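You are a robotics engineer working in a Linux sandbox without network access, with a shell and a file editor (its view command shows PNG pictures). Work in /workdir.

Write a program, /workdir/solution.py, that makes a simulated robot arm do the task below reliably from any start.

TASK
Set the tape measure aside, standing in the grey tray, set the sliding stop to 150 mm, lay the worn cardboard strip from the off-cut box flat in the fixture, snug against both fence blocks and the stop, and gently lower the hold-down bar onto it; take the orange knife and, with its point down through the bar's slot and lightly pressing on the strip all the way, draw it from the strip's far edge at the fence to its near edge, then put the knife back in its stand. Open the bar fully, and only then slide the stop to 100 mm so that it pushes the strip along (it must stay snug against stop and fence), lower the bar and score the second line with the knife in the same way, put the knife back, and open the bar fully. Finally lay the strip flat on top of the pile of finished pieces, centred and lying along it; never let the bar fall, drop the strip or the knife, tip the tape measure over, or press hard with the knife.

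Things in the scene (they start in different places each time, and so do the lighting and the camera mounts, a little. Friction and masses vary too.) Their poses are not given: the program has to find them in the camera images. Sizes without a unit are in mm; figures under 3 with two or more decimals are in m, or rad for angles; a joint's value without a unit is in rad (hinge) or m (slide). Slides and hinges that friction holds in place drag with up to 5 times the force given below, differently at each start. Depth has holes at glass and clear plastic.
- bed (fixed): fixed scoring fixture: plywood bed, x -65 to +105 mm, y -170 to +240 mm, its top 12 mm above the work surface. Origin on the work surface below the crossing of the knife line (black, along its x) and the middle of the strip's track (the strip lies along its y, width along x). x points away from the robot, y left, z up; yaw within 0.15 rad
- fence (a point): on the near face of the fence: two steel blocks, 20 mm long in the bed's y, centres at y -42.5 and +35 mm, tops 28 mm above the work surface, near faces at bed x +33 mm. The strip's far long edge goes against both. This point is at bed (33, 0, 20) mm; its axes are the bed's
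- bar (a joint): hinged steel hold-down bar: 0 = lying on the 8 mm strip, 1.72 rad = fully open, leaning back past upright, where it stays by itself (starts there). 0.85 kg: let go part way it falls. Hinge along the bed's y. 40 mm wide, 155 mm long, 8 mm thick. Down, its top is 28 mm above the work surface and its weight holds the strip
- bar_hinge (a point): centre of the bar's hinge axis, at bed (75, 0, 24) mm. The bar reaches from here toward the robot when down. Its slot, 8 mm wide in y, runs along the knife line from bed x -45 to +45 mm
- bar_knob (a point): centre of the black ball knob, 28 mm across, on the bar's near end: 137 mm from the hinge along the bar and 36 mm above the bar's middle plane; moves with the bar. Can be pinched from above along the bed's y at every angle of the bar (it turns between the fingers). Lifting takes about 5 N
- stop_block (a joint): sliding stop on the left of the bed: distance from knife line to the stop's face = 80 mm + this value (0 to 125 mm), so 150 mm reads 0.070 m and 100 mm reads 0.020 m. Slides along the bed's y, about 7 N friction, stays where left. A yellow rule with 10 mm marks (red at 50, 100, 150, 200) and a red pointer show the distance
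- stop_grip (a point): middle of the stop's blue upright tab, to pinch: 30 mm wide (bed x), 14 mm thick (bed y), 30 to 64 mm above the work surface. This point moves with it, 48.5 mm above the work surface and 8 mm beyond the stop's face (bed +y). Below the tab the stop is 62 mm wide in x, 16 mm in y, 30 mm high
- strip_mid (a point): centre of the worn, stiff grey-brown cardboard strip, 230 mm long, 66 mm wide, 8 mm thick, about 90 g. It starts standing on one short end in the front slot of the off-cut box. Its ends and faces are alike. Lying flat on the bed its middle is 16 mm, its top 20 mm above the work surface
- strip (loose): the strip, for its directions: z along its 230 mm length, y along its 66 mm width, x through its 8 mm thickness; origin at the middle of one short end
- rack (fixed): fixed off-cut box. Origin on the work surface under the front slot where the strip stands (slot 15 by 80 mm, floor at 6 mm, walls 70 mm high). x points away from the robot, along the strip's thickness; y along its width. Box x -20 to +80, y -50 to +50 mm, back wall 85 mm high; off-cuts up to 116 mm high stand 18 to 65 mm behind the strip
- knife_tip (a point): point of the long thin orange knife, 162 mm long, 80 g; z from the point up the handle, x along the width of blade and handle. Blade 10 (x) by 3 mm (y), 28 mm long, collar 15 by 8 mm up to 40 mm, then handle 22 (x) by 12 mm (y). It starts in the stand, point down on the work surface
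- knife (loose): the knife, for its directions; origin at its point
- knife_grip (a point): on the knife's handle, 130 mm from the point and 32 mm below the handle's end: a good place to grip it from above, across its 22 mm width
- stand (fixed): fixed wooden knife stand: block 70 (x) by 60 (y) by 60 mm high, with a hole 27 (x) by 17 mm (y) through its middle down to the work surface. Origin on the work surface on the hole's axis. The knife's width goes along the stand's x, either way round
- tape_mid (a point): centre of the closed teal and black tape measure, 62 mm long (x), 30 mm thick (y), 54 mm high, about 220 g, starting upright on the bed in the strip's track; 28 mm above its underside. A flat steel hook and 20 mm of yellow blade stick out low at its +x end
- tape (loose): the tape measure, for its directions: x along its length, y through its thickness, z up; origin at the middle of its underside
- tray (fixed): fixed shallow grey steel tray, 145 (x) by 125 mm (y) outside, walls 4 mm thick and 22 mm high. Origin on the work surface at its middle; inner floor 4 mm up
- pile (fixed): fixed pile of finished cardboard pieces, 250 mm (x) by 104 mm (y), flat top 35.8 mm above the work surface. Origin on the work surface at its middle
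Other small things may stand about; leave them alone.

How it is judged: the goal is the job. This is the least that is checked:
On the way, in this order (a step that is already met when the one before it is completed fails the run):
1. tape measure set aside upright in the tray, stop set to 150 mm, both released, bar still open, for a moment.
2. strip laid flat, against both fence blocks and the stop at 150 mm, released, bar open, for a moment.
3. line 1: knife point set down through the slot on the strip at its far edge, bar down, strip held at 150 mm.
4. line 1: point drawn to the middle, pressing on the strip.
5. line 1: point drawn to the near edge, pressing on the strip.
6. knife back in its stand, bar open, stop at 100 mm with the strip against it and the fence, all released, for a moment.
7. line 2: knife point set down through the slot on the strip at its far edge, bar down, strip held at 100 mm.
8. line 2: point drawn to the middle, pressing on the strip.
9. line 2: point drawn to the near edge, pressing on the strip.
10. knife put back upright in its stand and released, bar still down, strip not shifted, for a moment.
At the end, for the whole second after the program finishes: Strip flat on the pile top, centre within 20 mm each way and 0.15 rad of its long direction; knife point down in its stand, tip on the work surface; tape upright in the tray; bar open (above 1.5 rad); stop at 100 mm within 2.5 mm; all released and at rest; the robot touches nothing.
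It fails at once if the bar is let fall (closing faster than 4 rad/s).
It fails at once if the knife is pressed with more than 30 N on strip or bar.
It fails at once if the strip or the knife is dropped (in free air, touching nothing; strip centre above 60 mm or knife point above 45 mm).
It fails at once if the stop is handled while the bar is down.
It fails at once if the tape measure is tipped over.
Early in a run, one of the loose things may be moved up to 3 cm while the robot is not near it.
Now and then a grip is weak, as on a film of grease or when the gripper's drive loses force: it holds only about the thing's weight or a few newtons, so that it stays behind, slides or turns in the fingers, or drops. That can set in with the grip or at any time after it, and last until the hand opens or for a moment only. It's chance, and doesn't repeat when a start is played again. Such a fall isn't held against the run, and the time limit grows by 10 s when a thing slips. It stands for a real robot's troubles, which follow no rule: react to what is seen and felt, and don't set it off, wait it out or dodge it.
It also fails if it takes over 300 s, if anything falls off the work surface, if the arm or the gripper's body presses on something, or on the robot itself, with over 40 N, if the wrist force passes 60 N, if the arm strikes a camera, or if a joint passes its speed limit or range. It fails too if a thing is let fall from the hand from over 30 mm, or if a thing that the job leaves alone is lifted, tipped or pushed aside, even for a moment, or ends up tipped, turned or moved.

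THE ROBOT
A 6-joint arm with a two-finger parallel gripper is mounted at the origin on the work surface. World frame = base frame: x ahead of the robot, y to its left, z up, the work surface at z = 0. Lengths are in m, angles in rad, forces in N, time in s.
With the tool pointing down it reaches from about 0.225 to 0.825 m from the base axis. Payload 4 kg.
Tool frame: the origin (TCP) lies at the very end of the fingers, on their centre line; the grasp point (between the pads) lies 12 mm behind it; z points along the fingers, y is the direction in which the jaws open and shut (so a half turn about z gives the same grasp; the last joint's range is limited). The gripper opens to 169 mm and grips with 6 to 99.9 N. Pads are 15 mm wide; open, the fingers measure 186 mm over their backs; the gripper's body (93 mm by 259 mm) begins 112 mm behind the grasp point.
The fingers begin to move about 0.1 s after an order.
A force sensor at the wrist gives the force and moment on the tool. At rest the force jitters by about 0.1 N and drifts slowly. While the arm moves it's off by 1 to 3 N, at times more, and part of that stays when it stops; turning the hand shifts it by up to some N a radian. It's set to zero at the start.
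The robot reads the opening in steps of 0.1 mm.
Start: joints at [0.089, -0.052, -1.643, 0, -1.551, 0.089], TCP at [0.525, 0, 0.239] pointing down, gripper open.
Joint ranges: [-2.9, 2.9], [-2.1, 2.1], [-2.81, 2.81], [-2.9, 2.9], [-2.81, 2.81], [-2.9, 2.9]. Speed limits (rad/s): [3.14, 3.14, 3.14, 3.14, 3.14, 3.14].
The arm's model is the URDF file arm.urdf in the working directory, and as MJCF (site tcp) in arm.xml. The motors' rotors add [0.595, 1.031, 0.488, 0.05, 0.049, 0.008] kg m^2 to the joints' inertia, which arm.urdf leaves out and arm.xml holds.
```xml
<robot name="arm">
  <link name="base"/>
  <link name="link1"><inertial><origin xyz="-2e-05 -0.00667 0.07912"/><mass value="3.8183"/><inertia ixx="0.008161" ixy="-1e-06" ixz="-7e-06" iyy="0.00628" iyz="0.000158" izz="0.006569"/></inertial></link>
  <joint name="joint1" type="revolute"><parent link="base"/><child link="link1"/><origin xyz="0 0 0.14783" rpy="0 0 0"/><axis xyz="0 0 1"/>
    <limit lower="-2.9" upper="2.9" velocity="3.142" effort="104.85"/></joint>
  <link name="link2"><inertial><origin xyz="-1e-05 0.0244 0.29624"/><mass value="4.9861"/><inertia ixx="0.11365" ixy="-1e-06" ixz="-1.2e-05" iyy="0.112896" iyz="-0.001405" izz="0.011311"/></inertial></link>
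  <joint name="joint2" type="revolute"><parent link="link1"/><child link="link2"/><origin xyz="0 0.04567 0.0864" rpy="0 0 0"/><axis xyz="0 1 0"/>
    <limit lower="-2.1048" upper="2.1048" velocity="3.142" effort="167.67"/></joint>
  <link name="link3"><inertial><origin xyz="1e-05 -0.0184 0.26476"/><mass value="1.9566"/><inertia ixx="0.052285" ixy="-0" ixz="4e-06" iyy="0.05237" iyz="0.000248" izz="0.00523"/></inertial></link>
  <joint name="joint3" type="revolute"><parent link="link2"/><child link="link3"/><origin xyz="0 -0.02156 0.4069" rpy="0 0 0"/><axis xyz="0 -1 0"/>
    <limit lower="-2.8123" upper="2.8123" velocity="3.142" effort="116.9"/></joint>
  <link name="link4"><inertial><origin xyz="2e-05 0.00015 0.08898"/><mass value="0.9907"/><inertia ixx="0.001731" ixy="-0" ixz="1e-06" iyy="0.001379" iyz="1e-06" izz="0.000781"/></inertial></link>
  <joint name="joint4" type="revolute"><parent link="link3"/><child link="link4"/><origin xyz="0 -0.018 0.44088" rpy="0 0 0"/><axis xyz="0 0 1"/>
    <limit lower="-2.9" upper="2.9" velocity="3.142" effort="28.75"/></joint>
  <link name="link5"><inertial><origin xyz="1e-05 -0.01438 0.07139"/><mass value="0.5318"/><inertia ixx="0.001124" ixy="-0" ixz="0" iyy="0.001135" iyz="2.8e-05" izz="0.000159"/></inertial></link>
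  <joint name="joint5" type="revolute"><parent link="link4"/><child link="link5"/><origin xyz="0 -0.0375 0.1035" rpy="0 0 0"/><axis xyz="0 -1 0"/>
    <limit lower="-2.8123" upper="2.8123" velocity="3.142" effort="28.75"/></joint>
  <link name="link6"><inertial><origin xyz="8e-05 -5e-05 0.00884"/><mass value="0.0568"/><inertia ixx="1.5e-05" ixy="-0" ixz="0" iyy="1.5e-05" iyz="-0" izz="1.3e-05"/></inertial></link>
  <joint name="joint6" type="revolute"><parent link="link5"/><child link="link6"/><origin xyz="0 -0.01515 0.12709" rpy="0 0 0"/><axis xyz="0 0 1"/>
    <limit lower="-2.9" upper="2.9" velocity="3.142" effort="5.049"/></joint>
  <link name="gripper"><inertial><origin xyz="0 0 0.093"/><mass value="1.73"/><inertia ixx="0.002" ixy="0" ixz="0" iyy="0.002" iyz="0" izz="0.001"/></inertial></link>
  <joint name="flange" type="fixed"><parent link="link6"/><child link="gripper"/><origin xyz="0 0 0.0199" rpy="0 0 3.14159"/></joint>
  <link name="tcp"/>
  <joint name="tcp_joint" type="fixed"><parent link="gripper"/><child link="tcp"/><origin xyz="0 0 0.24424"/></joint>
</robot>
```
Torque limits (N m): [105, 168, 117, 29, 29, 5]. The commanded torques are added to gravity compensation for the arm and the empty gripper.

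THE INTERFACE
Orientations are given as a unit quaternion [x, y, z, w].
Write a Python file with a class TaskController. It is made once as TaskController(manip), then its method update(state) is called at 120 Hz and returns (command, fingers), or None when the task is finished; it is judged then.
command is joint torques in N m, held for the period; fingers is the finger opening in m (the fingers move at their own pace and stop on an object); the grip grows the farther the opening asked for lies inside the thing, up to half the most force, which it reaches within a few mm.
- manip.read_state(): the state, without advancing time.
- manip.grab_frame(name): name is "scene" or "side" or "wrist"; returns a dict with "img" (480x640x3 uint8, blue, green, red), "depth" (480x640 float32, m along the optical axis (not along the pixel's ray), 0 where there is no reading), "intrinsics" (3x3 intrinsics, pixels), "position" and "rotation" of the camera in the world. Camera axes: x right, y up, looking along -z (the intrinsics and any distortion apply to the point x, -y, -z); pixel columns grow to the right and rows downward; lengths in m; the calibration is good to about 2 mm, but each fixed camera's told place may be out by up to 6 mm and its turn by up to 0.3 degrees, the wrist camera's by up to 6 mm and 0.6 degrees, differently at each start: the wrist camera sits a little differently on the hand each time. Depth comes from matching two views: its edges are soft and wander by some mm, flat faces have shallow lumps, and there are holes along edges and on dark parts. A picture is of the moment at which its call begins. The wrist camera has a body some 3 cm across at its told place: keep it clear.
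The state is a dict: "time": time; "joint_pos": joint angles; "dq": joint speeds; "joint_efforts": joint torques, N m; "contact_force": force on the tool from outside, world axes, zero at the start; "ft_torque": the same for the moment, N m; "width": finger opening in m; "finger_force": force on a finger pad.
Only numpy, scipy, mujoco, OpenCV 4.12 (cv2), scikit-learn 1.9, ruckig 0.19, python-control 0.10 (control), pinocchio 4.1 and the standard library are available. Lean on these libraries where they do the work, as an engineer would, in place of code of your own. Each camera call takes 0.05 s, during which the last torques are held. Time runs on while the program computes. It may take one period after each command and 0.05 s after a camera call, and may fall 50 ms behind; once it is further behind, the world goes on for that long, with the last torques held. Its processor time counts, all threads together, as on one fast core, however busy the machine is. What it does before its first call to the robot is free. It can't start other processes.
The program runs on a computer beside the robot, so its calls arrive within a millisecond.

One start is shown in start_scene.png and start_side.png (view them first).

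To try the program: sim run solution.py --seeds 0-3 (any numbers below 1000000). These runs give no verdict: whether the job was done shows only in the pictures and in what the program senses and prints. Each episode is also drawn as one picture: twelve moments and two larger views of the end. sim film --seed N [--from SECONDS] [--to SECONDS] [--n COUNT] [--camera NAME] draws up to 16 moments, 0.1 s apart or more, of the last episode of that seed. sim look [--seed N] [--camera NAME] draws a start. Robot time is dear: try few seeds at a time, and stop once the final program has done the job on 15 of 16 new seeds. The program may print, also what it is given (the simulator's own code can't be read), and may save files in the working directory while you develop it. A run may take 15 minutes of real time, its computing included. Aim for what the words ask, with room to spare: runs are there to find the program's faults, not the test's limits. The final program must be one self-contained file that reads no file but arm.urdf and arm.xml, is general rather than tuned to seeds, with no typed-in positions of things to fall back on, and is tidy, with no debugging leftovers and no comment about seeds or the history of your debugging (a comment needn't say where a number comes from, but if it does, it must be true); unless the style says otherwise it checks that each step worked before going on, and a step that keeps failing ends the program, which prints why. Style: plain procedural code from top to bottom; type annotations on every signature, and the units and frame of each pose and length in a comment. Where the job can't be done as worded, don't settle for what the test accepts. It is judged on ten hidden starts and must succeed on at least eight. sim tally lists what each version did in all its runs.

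View /workdir/start_scene.png

View /workdir/start_side.png

```bash
cd /workdir; ls -la; cat arm.xml; sim --help; nproc; python3 --version
```

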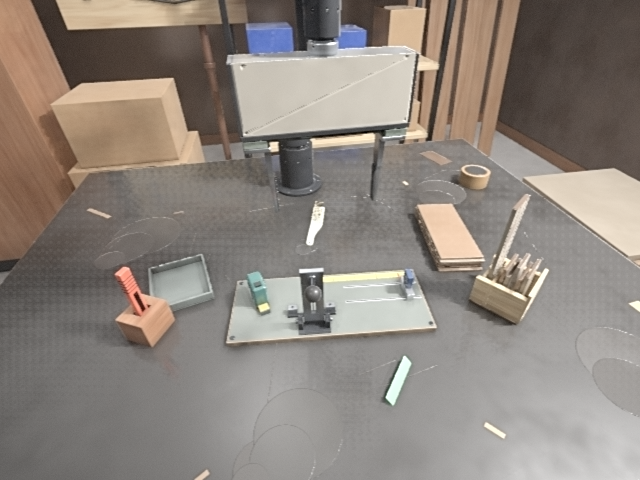

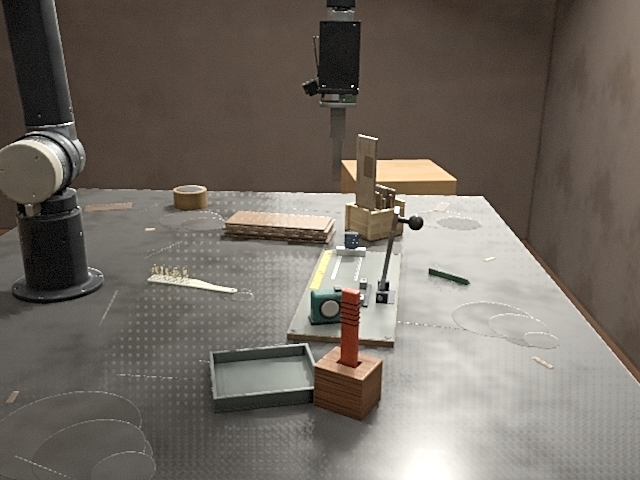

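```text
total 824
drwxr-xr-x  3 agent agent   4096 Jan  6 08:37 .
drwxr-xr-x 23 root  root    4096 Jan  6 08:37 ..
-rw-r--r--  1 agent agent   3042 Jan  1  1970 arm.urdf
-rw-r--r--  1 agent agent   2086 Jan  1  1970 arm.xml
drwxr-xr-x  2 agent agent   4096 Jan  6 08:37 pics
-rw-r--r--  1 agent agent 385848 Jan  1  1970 start_scene.png
-rw-r--r--  1 agent agent 433332 Jan  1  1970 start_side.png
<mujoco model="arm">
  <compiler angle="radian" eulerseq="XYZ"/>
  <worldbody>
    <body name="link1" pos="0 0 0.14783" euler="0 0 0">
      <joint name="joint1" axis="0 0 1" range="-2.9 2.9" armature="0.595"/>
      <inertial pos="-2e-05 -0.00667 0.07912" mass="3.8183" fullinertia="0.008161 0.00628 0.006569 -1e-06 -7e-06 0.000158"/>
      <body name="link2" pos="0 0.04567 0.0864" euler="0 0 0">
        <joint name="joint2" axis="0 1 0" range="-2.1048 2.1048" armature="1.03"/>
        <inertial pos="-1e-05 0.0244 0.29624" mass="4.9861" fullinertia="0.11365 0.112896 0.011311 -1e-06 -1.2e-05 -0.001405"/>
        <body name="link3" pos="0 -0.02156 0.4069" euler="0 0 0">
          <joint name="joint3" axis="0 -1 0" range="-2.8123 2.8123" armature="0.488"/>
          <inertial pos="1e-05 -0.0184 0.26476" mass="1.9566" fullinertia="0.052285 0.05237 0.00523 -0 4e-06 0.000248"/>
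          <body name="link4" pos="0 -0.018 0.44088" euler="0 0 0">
            <joint name="joint4" axis="0 0 1" range="-2.9 2.9" armature="0.0502"/>
            <inertial pos="2e-05 0.00015 0.08898" mass="0.9907" fullinertia="0.001731 0.001379 0.000781 -0 1e-06 1e-06"/>
            <body name="link5" pos="0 -0.0375 0.1035" euler="0 0 0">
              <joint name="joint5" axis="0 -1 0" range="-2.8123 2.8123" armature="0.0492"/>
              <inertial pos="1e-05 -0.01438 0.07139" mass="0.5318" fullinertia="0.001124 0.001135 0.000159 -0 0 2.8e-05"/>
              <body name="link6" pos="0 -0.01515 0.12709" euler="0 0 0">
                <joint name="joint6" axis="0 0 1" range="-2.9 2.9" armature="0.00808"/>
                <inertial pos="8e-05 -5e-05 0.00884" mass="0.0568" fullinertia="1.5e-05 1.5e-05 1.3e-05 -0 0 -0"/>
                <body name="gripper" pos="0 0 0.0199" euler="0 0 3.14159">
                  <inertial pos="0 0 0.093" mass="1.73" diaginertia="0.002 0.002 0.001"/>
                  <site name="tcp" pos="0 0 0.24424"/>
                </body>
              </body>
            </body>
          </body>
        </body>
      </body>
    </body>
  </worldbody>
</mujoco>usage: sim [-h] {run,look,film,tally} ...

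positional arguments:
  {run,look,film,tally}

options:
  -h, --help            show this help message and exit
4
Python 3.13.15
```

```bash
cd /workdir; sim run --help; sim look --help; sim film --help; sim tally --help; ls pics; which sim; python3 -c "import matplotlib; print(matplotlib.__version__)"; python3 -c "import PIL; print(PIL.__version__)"; pip list 2>/dev/null
```

```text
usage: sim run [-h] [--seeds SEEDS] [--film] program

positional arguments:
  program

options:
  -h, --help     show this help message and exit
  --seeds SEEDS
  --film
usage: sim look [-h] [--seed SEED] [--camera CAMERA]

options:
  -h, --help       show this help message and exit
  --seed SEED
  --camera CAMERA
usage: sim film [-h] [--seed SEED] [--from START] [--to STOP] [--n N]
                [--camera CAMERA]

options:
  -h, --help       show this help message and exit
  --seed SEED
  --from START
  --to STOP
  --n N
  --camera CAMERA
usage: sim tally [-h] [program]

positional arguments:
  program

options:
  -h, --help  show this help message and exit
/bin/sim
3.11.2
12.3.0
```

```bash
cd /workdir; for s in 1 2 3 4 5 6; do sim look --seed $s; done; sim look --seed 1 --camera wrist; ls pics
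```

```text
picture: /workdir/pics/look_1.png
picture: /workdir/pics/look_2.png
picture: /workdir/pics/look_3.png
picture: /workdir/pics/look_4.png
picture: /workdir/pics/look_5.png
picture: /workdir/pics/look_6.png
picture: /workdir/pics/look_7.png
look_1.png
look_2.png
look_3.png
look_4.png
look_5.png
look_6.png
look_7.png
```

```bash
cd /workdir; python3 -c "
import cv2,numpy as np
ims=[cv2.imread(f'pics/look_{i}.png') for i in range(1,8)]
print([i.shape for i in ims])
cv2.imwrite('pics/m.png',np.vstack([np.hstack(ims[0:3]),np.hstack(ims[3:6])]))
"
```

View /workdir/pics/m.png

View /workdir/pics/look_7.png

```text
[(480, 640, 3), (480, 640, 3), (480, 640, 3), (480, 640, 3), (480, 640, 3), (480, 640, 3), (480, 640, 3)]
```

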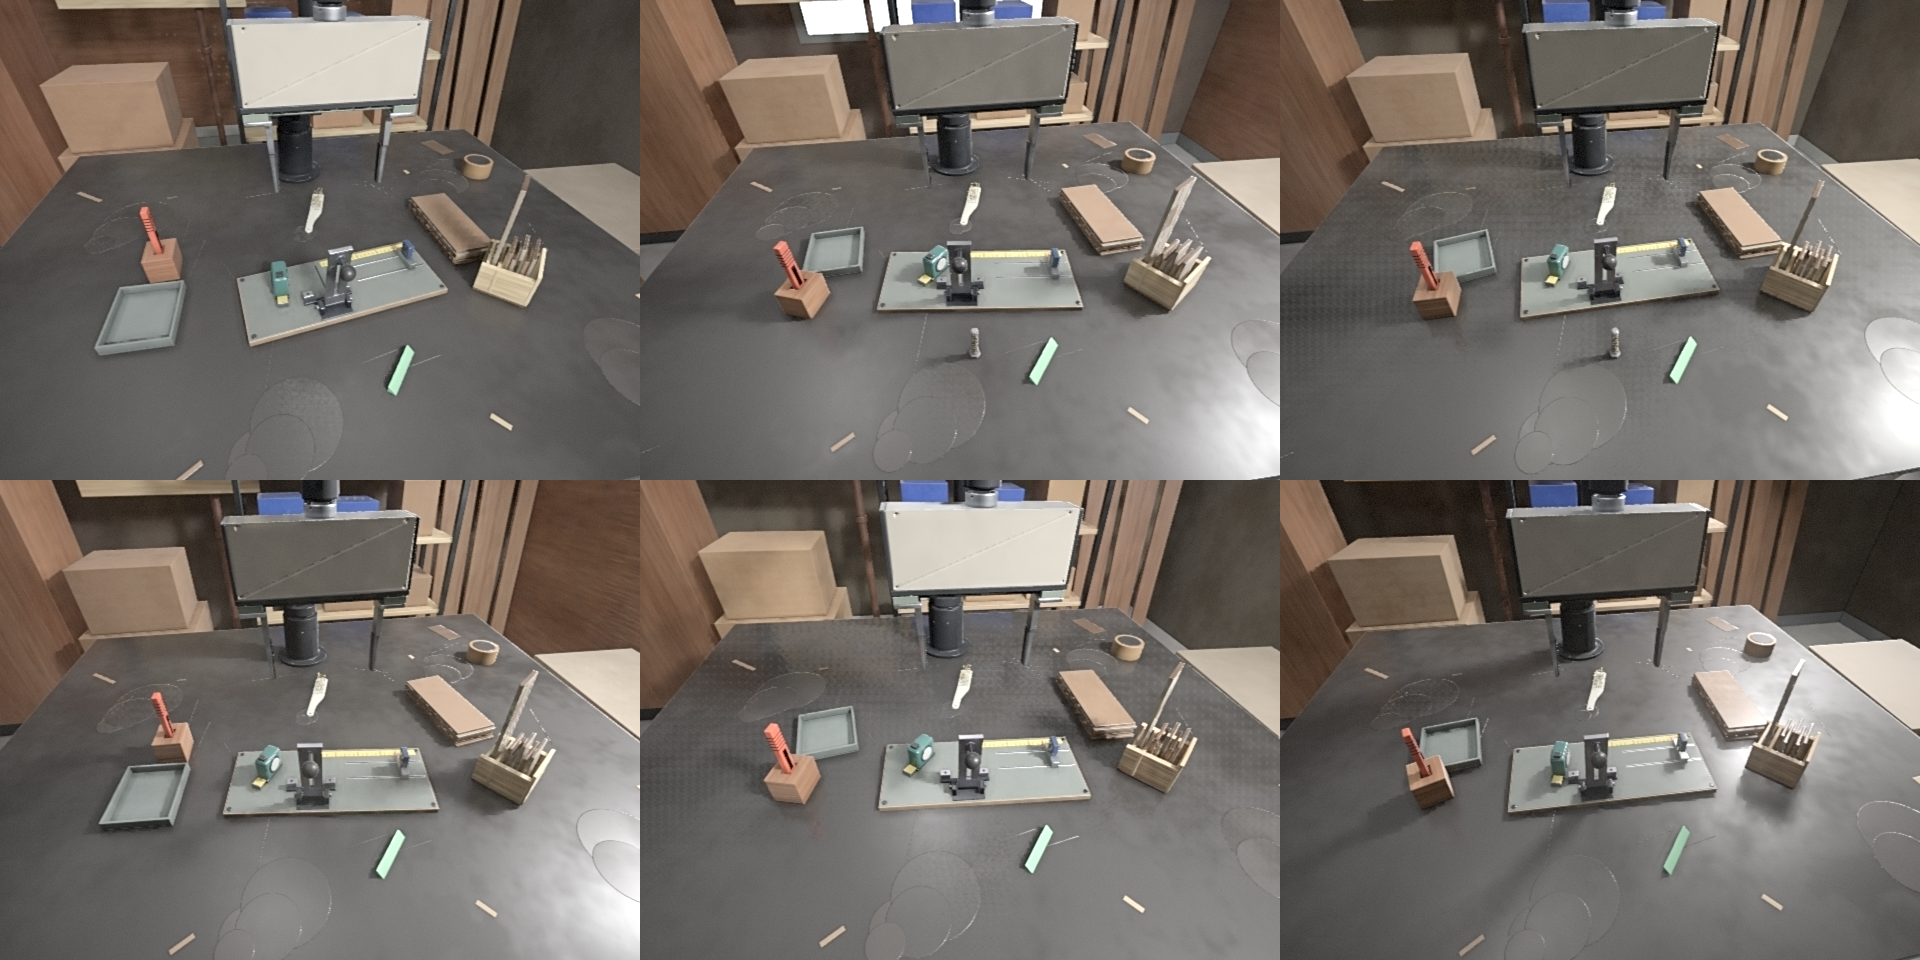

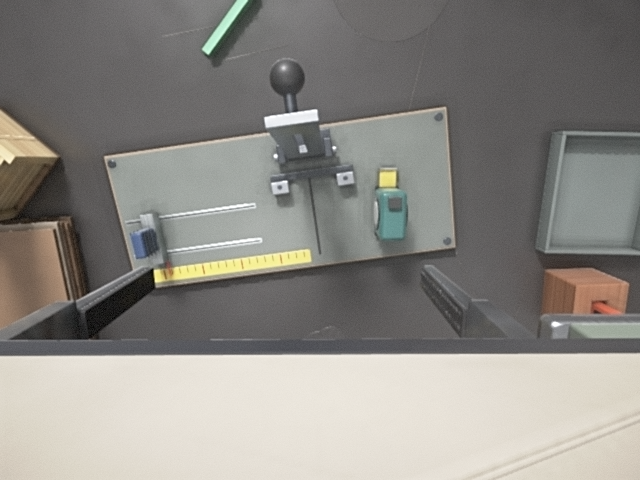

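```bash
mkdir -p /workdir/dev/data; cd /workdir; cat > dev/probe1.py <<'EOF'
import numpy as np, mujoco, pickle, time
from scipy.spatial.transform import Rotation as Rot
M=mujoco.MjModel.from_xml_path('arm.xml'); M.opt.gravity[:]=0; D=mujoco.MjData(M)
def fk(q):
    D.qpos[:]=q; mujoco.mj_kinematics(M,D); mujoco.mj_comPos(M,D)
    J=np.zeros((6,6)); mujoco.mj_jacSite(M,D,J[:3],J[3:],0)
    return D.site_xpos[0].copy(), D.site_xmat[0].reshape(3,3).copy(), J
def ik(p,R,q):
    q=q.copy()
    for i in range(200):
        p0,R0,J=fk(q); e=np.r_[p-p0,Rot.from_matrix(R@R0.T).as_rotvec()]
        if np.abs(e).max()<1e-7: break
        d=np.linalg.solve(J.T@J+1e-5*np.eye(6),J.T@e); q+=d*min(1,0.2/np.abs(d).max())
    return q
class TaskController:
    def __init__(s,manip):
        s.m=manip; s.g=s.run(); s.log=[]; s.frames=[]; s.I=np.zeros(6); s.w=0.169
    def update(s,st):
        s.st=st
        return next(s.g,None)
    def ctl(s,q,v,a):
        st=s.st; qm=np.array(st['joint_pos']); vm=np.array(st['dq'])
        D.qpos[:]=qm; D.qvel[:]=v; mujoco.mj_forward(M,D); H=np.zeros((6,6)); mujoco.mj_fullM(M,H,D.qM) if hasattr(D,'qM') else mujoco.mj_fullM(M,D,H)
        w=28
        s.I+=(q-qm)/120
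        tau=H@(a+w*w*(q-qm)+1.6*w*(v-vm)+w*w*4*s.I)+D.qfrc_bias
        s.log.append(dict(st,qr=q.copy(),vr=v.copy(),ar=a.copy(),tau=tau.copy(),wc=s.w))
        return tau,s.w
    def move(s,q1,T):
        q0=s.q.copy(); t0=s.st['time']
        while True:
            u=min(1,(s.st['time']-t0)/T)
            yield s.ctl(q0+(q1-q0)*(10*u**3-15*u**4+6*u**5),(q1-q0)*(30*u**2-60*u**3+30*u**4)/T,(q1-q0)*(60*u-180*u**2+120*u**3)/T/T)
            if u>=1: break
        s.q=q1
    def snap(s,n):
        f=s.m.grab_frame(n); f['name']=n; f['q']=np.array(s.st['joint_pos']); f['t']=s.st['time']; f['width']=s.st['width']; s.frames.append(f)
    def run(s):
        s.q=np.array(s.st['joint_pos']); print(s.st)
        for n in ('scene','side','wrist'):
            s.snap(n); yield from s.move(s.q,0.05)
        p0,R0,_=fk(s.q); print(p0,R0)
        for f in s.frames: print({k:v for k,v in f.items() if k not in('img','depth')})
        Rd=np.round(R0)
        for (x,y,z,yaw,w) in [(.55,0,.22,0,.169),(.55,0.03,.22,1.57,.169),(.55,0.03,.22,-1.57,.1),(.5,-.3,.22,-0.5,.05),(.55,-.3,.22,-1.57,0.0),(.45,.3,.30,0.5,.169),(.55,.3,.30,0.5,.169),(.3,0,.35,0,.169)]:
            s.w=w
            q1=ik(np.array([x,y,z]),Rot.from_euler('z',yaw).as_matrix()@Rd,s.q)
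            yield from s.move(q1,max(0.9,np.abs(q1-s.q).max()/1.3)); yield from s.move(q1,0.5)
            s.snap('wrist'); yield from s.move(q1,0.05)
            if w in(0.05,0.0): s.snap('side'); yield from s.move(q1,0.05); s.snap('scene'); yield from s.move(q1,0.05)
        for n in ('scene','side'):
            s.snap(n); yield from s.move(s.q,0.05)
        pickle.dump((s.log,s.frames),open(f'dev/data/p1_{int(time.time()*1000)}.pkl','wb'))
EOF
python3 -c "import mujoco; print(mujoco.__version__); print(mujoco.mj_fullM.__doc__)"; time sim run dev/probe1.py --seeds 1; ls dev/data
```

```text
3.10.0
mj_fullM(m: mujoco._structs.MjModel, d: mujoco._structs.MjData, dst: typing.Annotated[numpy.typing.NDArray[numpy.float64], "[m, n]", "flags.writeable", "flags.c_contiguous"]) -> None

Convert sparse inertia matrix into full (i.e. dense) matrix.

seed 1: stopped at 0.05 s: the program stopped with an error, or used up its computing time (0.05 s)
  peaks (forces smoothed over 0.04 s; joint_speed as a share of its limit): {'wrist_N': 0.63, 'joint_speed': 0.0}
  printed:
    Traceback (most recent call last):
      File "/workdir/dev/probe1.py", line 20, in update
        return next(s.g,None)
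      File "/workdir/dev/probe1.py", line 41, in run
        s.snap(n); yield from s.move(s.q,0.05)
                   ^^^^^^^^^^^^^^^^^^^^^^^^^^^
      File "/workdir/dev/probe1.py", line 33, in move
        yield s.ctl(q0+(q1-q0)*(10*u**3-15*u**4+6*u**5),(q1-q0)*(30*u**2-60*u**3+30*u**4)/T,(q1-q0)*(60*u-180*u**2+120*u**3)/T/T)
              ~~~~~^^^^^^^^^^^^^^^^^^^^^^^^^^^^^^^^^^^^^^^^^^^^^^^^^^^^^^^^^^^^^^^^^^^^^^^^^^^^^^^^^^^^^^^^^^^^^^^^^^^^^^^^^^^^^^
      File "/workdir/dev/probe1.py", line 23, in ctl
        D.qpos[:]=qm; D.qvel[:]=v; mujoco.mj_forward(M,D); H=np.zeros((6,6)); mujoco.mj_fullM(M,H,D.qM) if hasattr(D,'qM') else mujoco.mj_fullM(M,D,H)
                                                                              ~~~~~~~~~~~~~~~^^^^^^^^^^
    TypeError: mj_fullM(): incompatible function arguments. The following argument types are supported:
        1. (m: mujoco._structs.MjModel, d: mujoco._structs.MjData, dst: typing.Annotated[numpy.typing.NDArray[numpy.float64], "[m, n]", "flags.writeable", "flags.c_contiguous"]) -> None
    
    Invoked with: <mujoco._structs.MjModel object at 0x7fdfd4506ab0>, array([[0., 0., 0., 0., 0., 0.],
           [0., 0., 0., 0., 0., 0.],
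           [0., 0., 0., 0., 0., 0.],
           [0., 0., 0., 0., 0., 0.],
           [0., 0., 0., 0., 0., 0.],
           [0., 0., 0., 0., 0., 0.]]), array([ 1.70761402e+00,  3.21124048e+00, -9.11718381e-02,  1.76155288e+00,
           -1.01623201e+00,  2.23689514e-02,  1.63856463e-01, -6.57843728e-02,
            6.21499807e-02,  2.41088194e-01,  1.55749524e-01, -5.16218415e-04,
            1.11971499e-01,  7.52898232e-02,  2.10563798e-02,  9.09300051e-03,
           -3.29824312e-07,  2.22258320e-05, -3.89839010e-06,  2.91298434e-06,
           -1.01059964e-03])
    {'time': 0.0, 'joint_pos': array([ 0.08835744, -0.04996615, -1.64535808,  0.00350441, -1.54949776,
            0.08867552]), 'dq': array([-0.00048315,  0.00050346, -0.00222067, -0.00011987,  0.00278382,
            0.00214981]), 'joint_efforts': array([ 3.29781749e-02, -2.05148494e+01,  2.21733501e+01, -1.35667757e+00,
            1.47882273e-02,  2.96493971e-02]), 'contact_force': array([0., 0., 0.]), 'ft_torque': array([0.00873738, 0.00582458, 0.00329234]), 'finger_force': 0.0, 'width': 0.16905799999999999}
1 run

real	0m1.290s
user	0m0.025s
sys	0m0.008s
```

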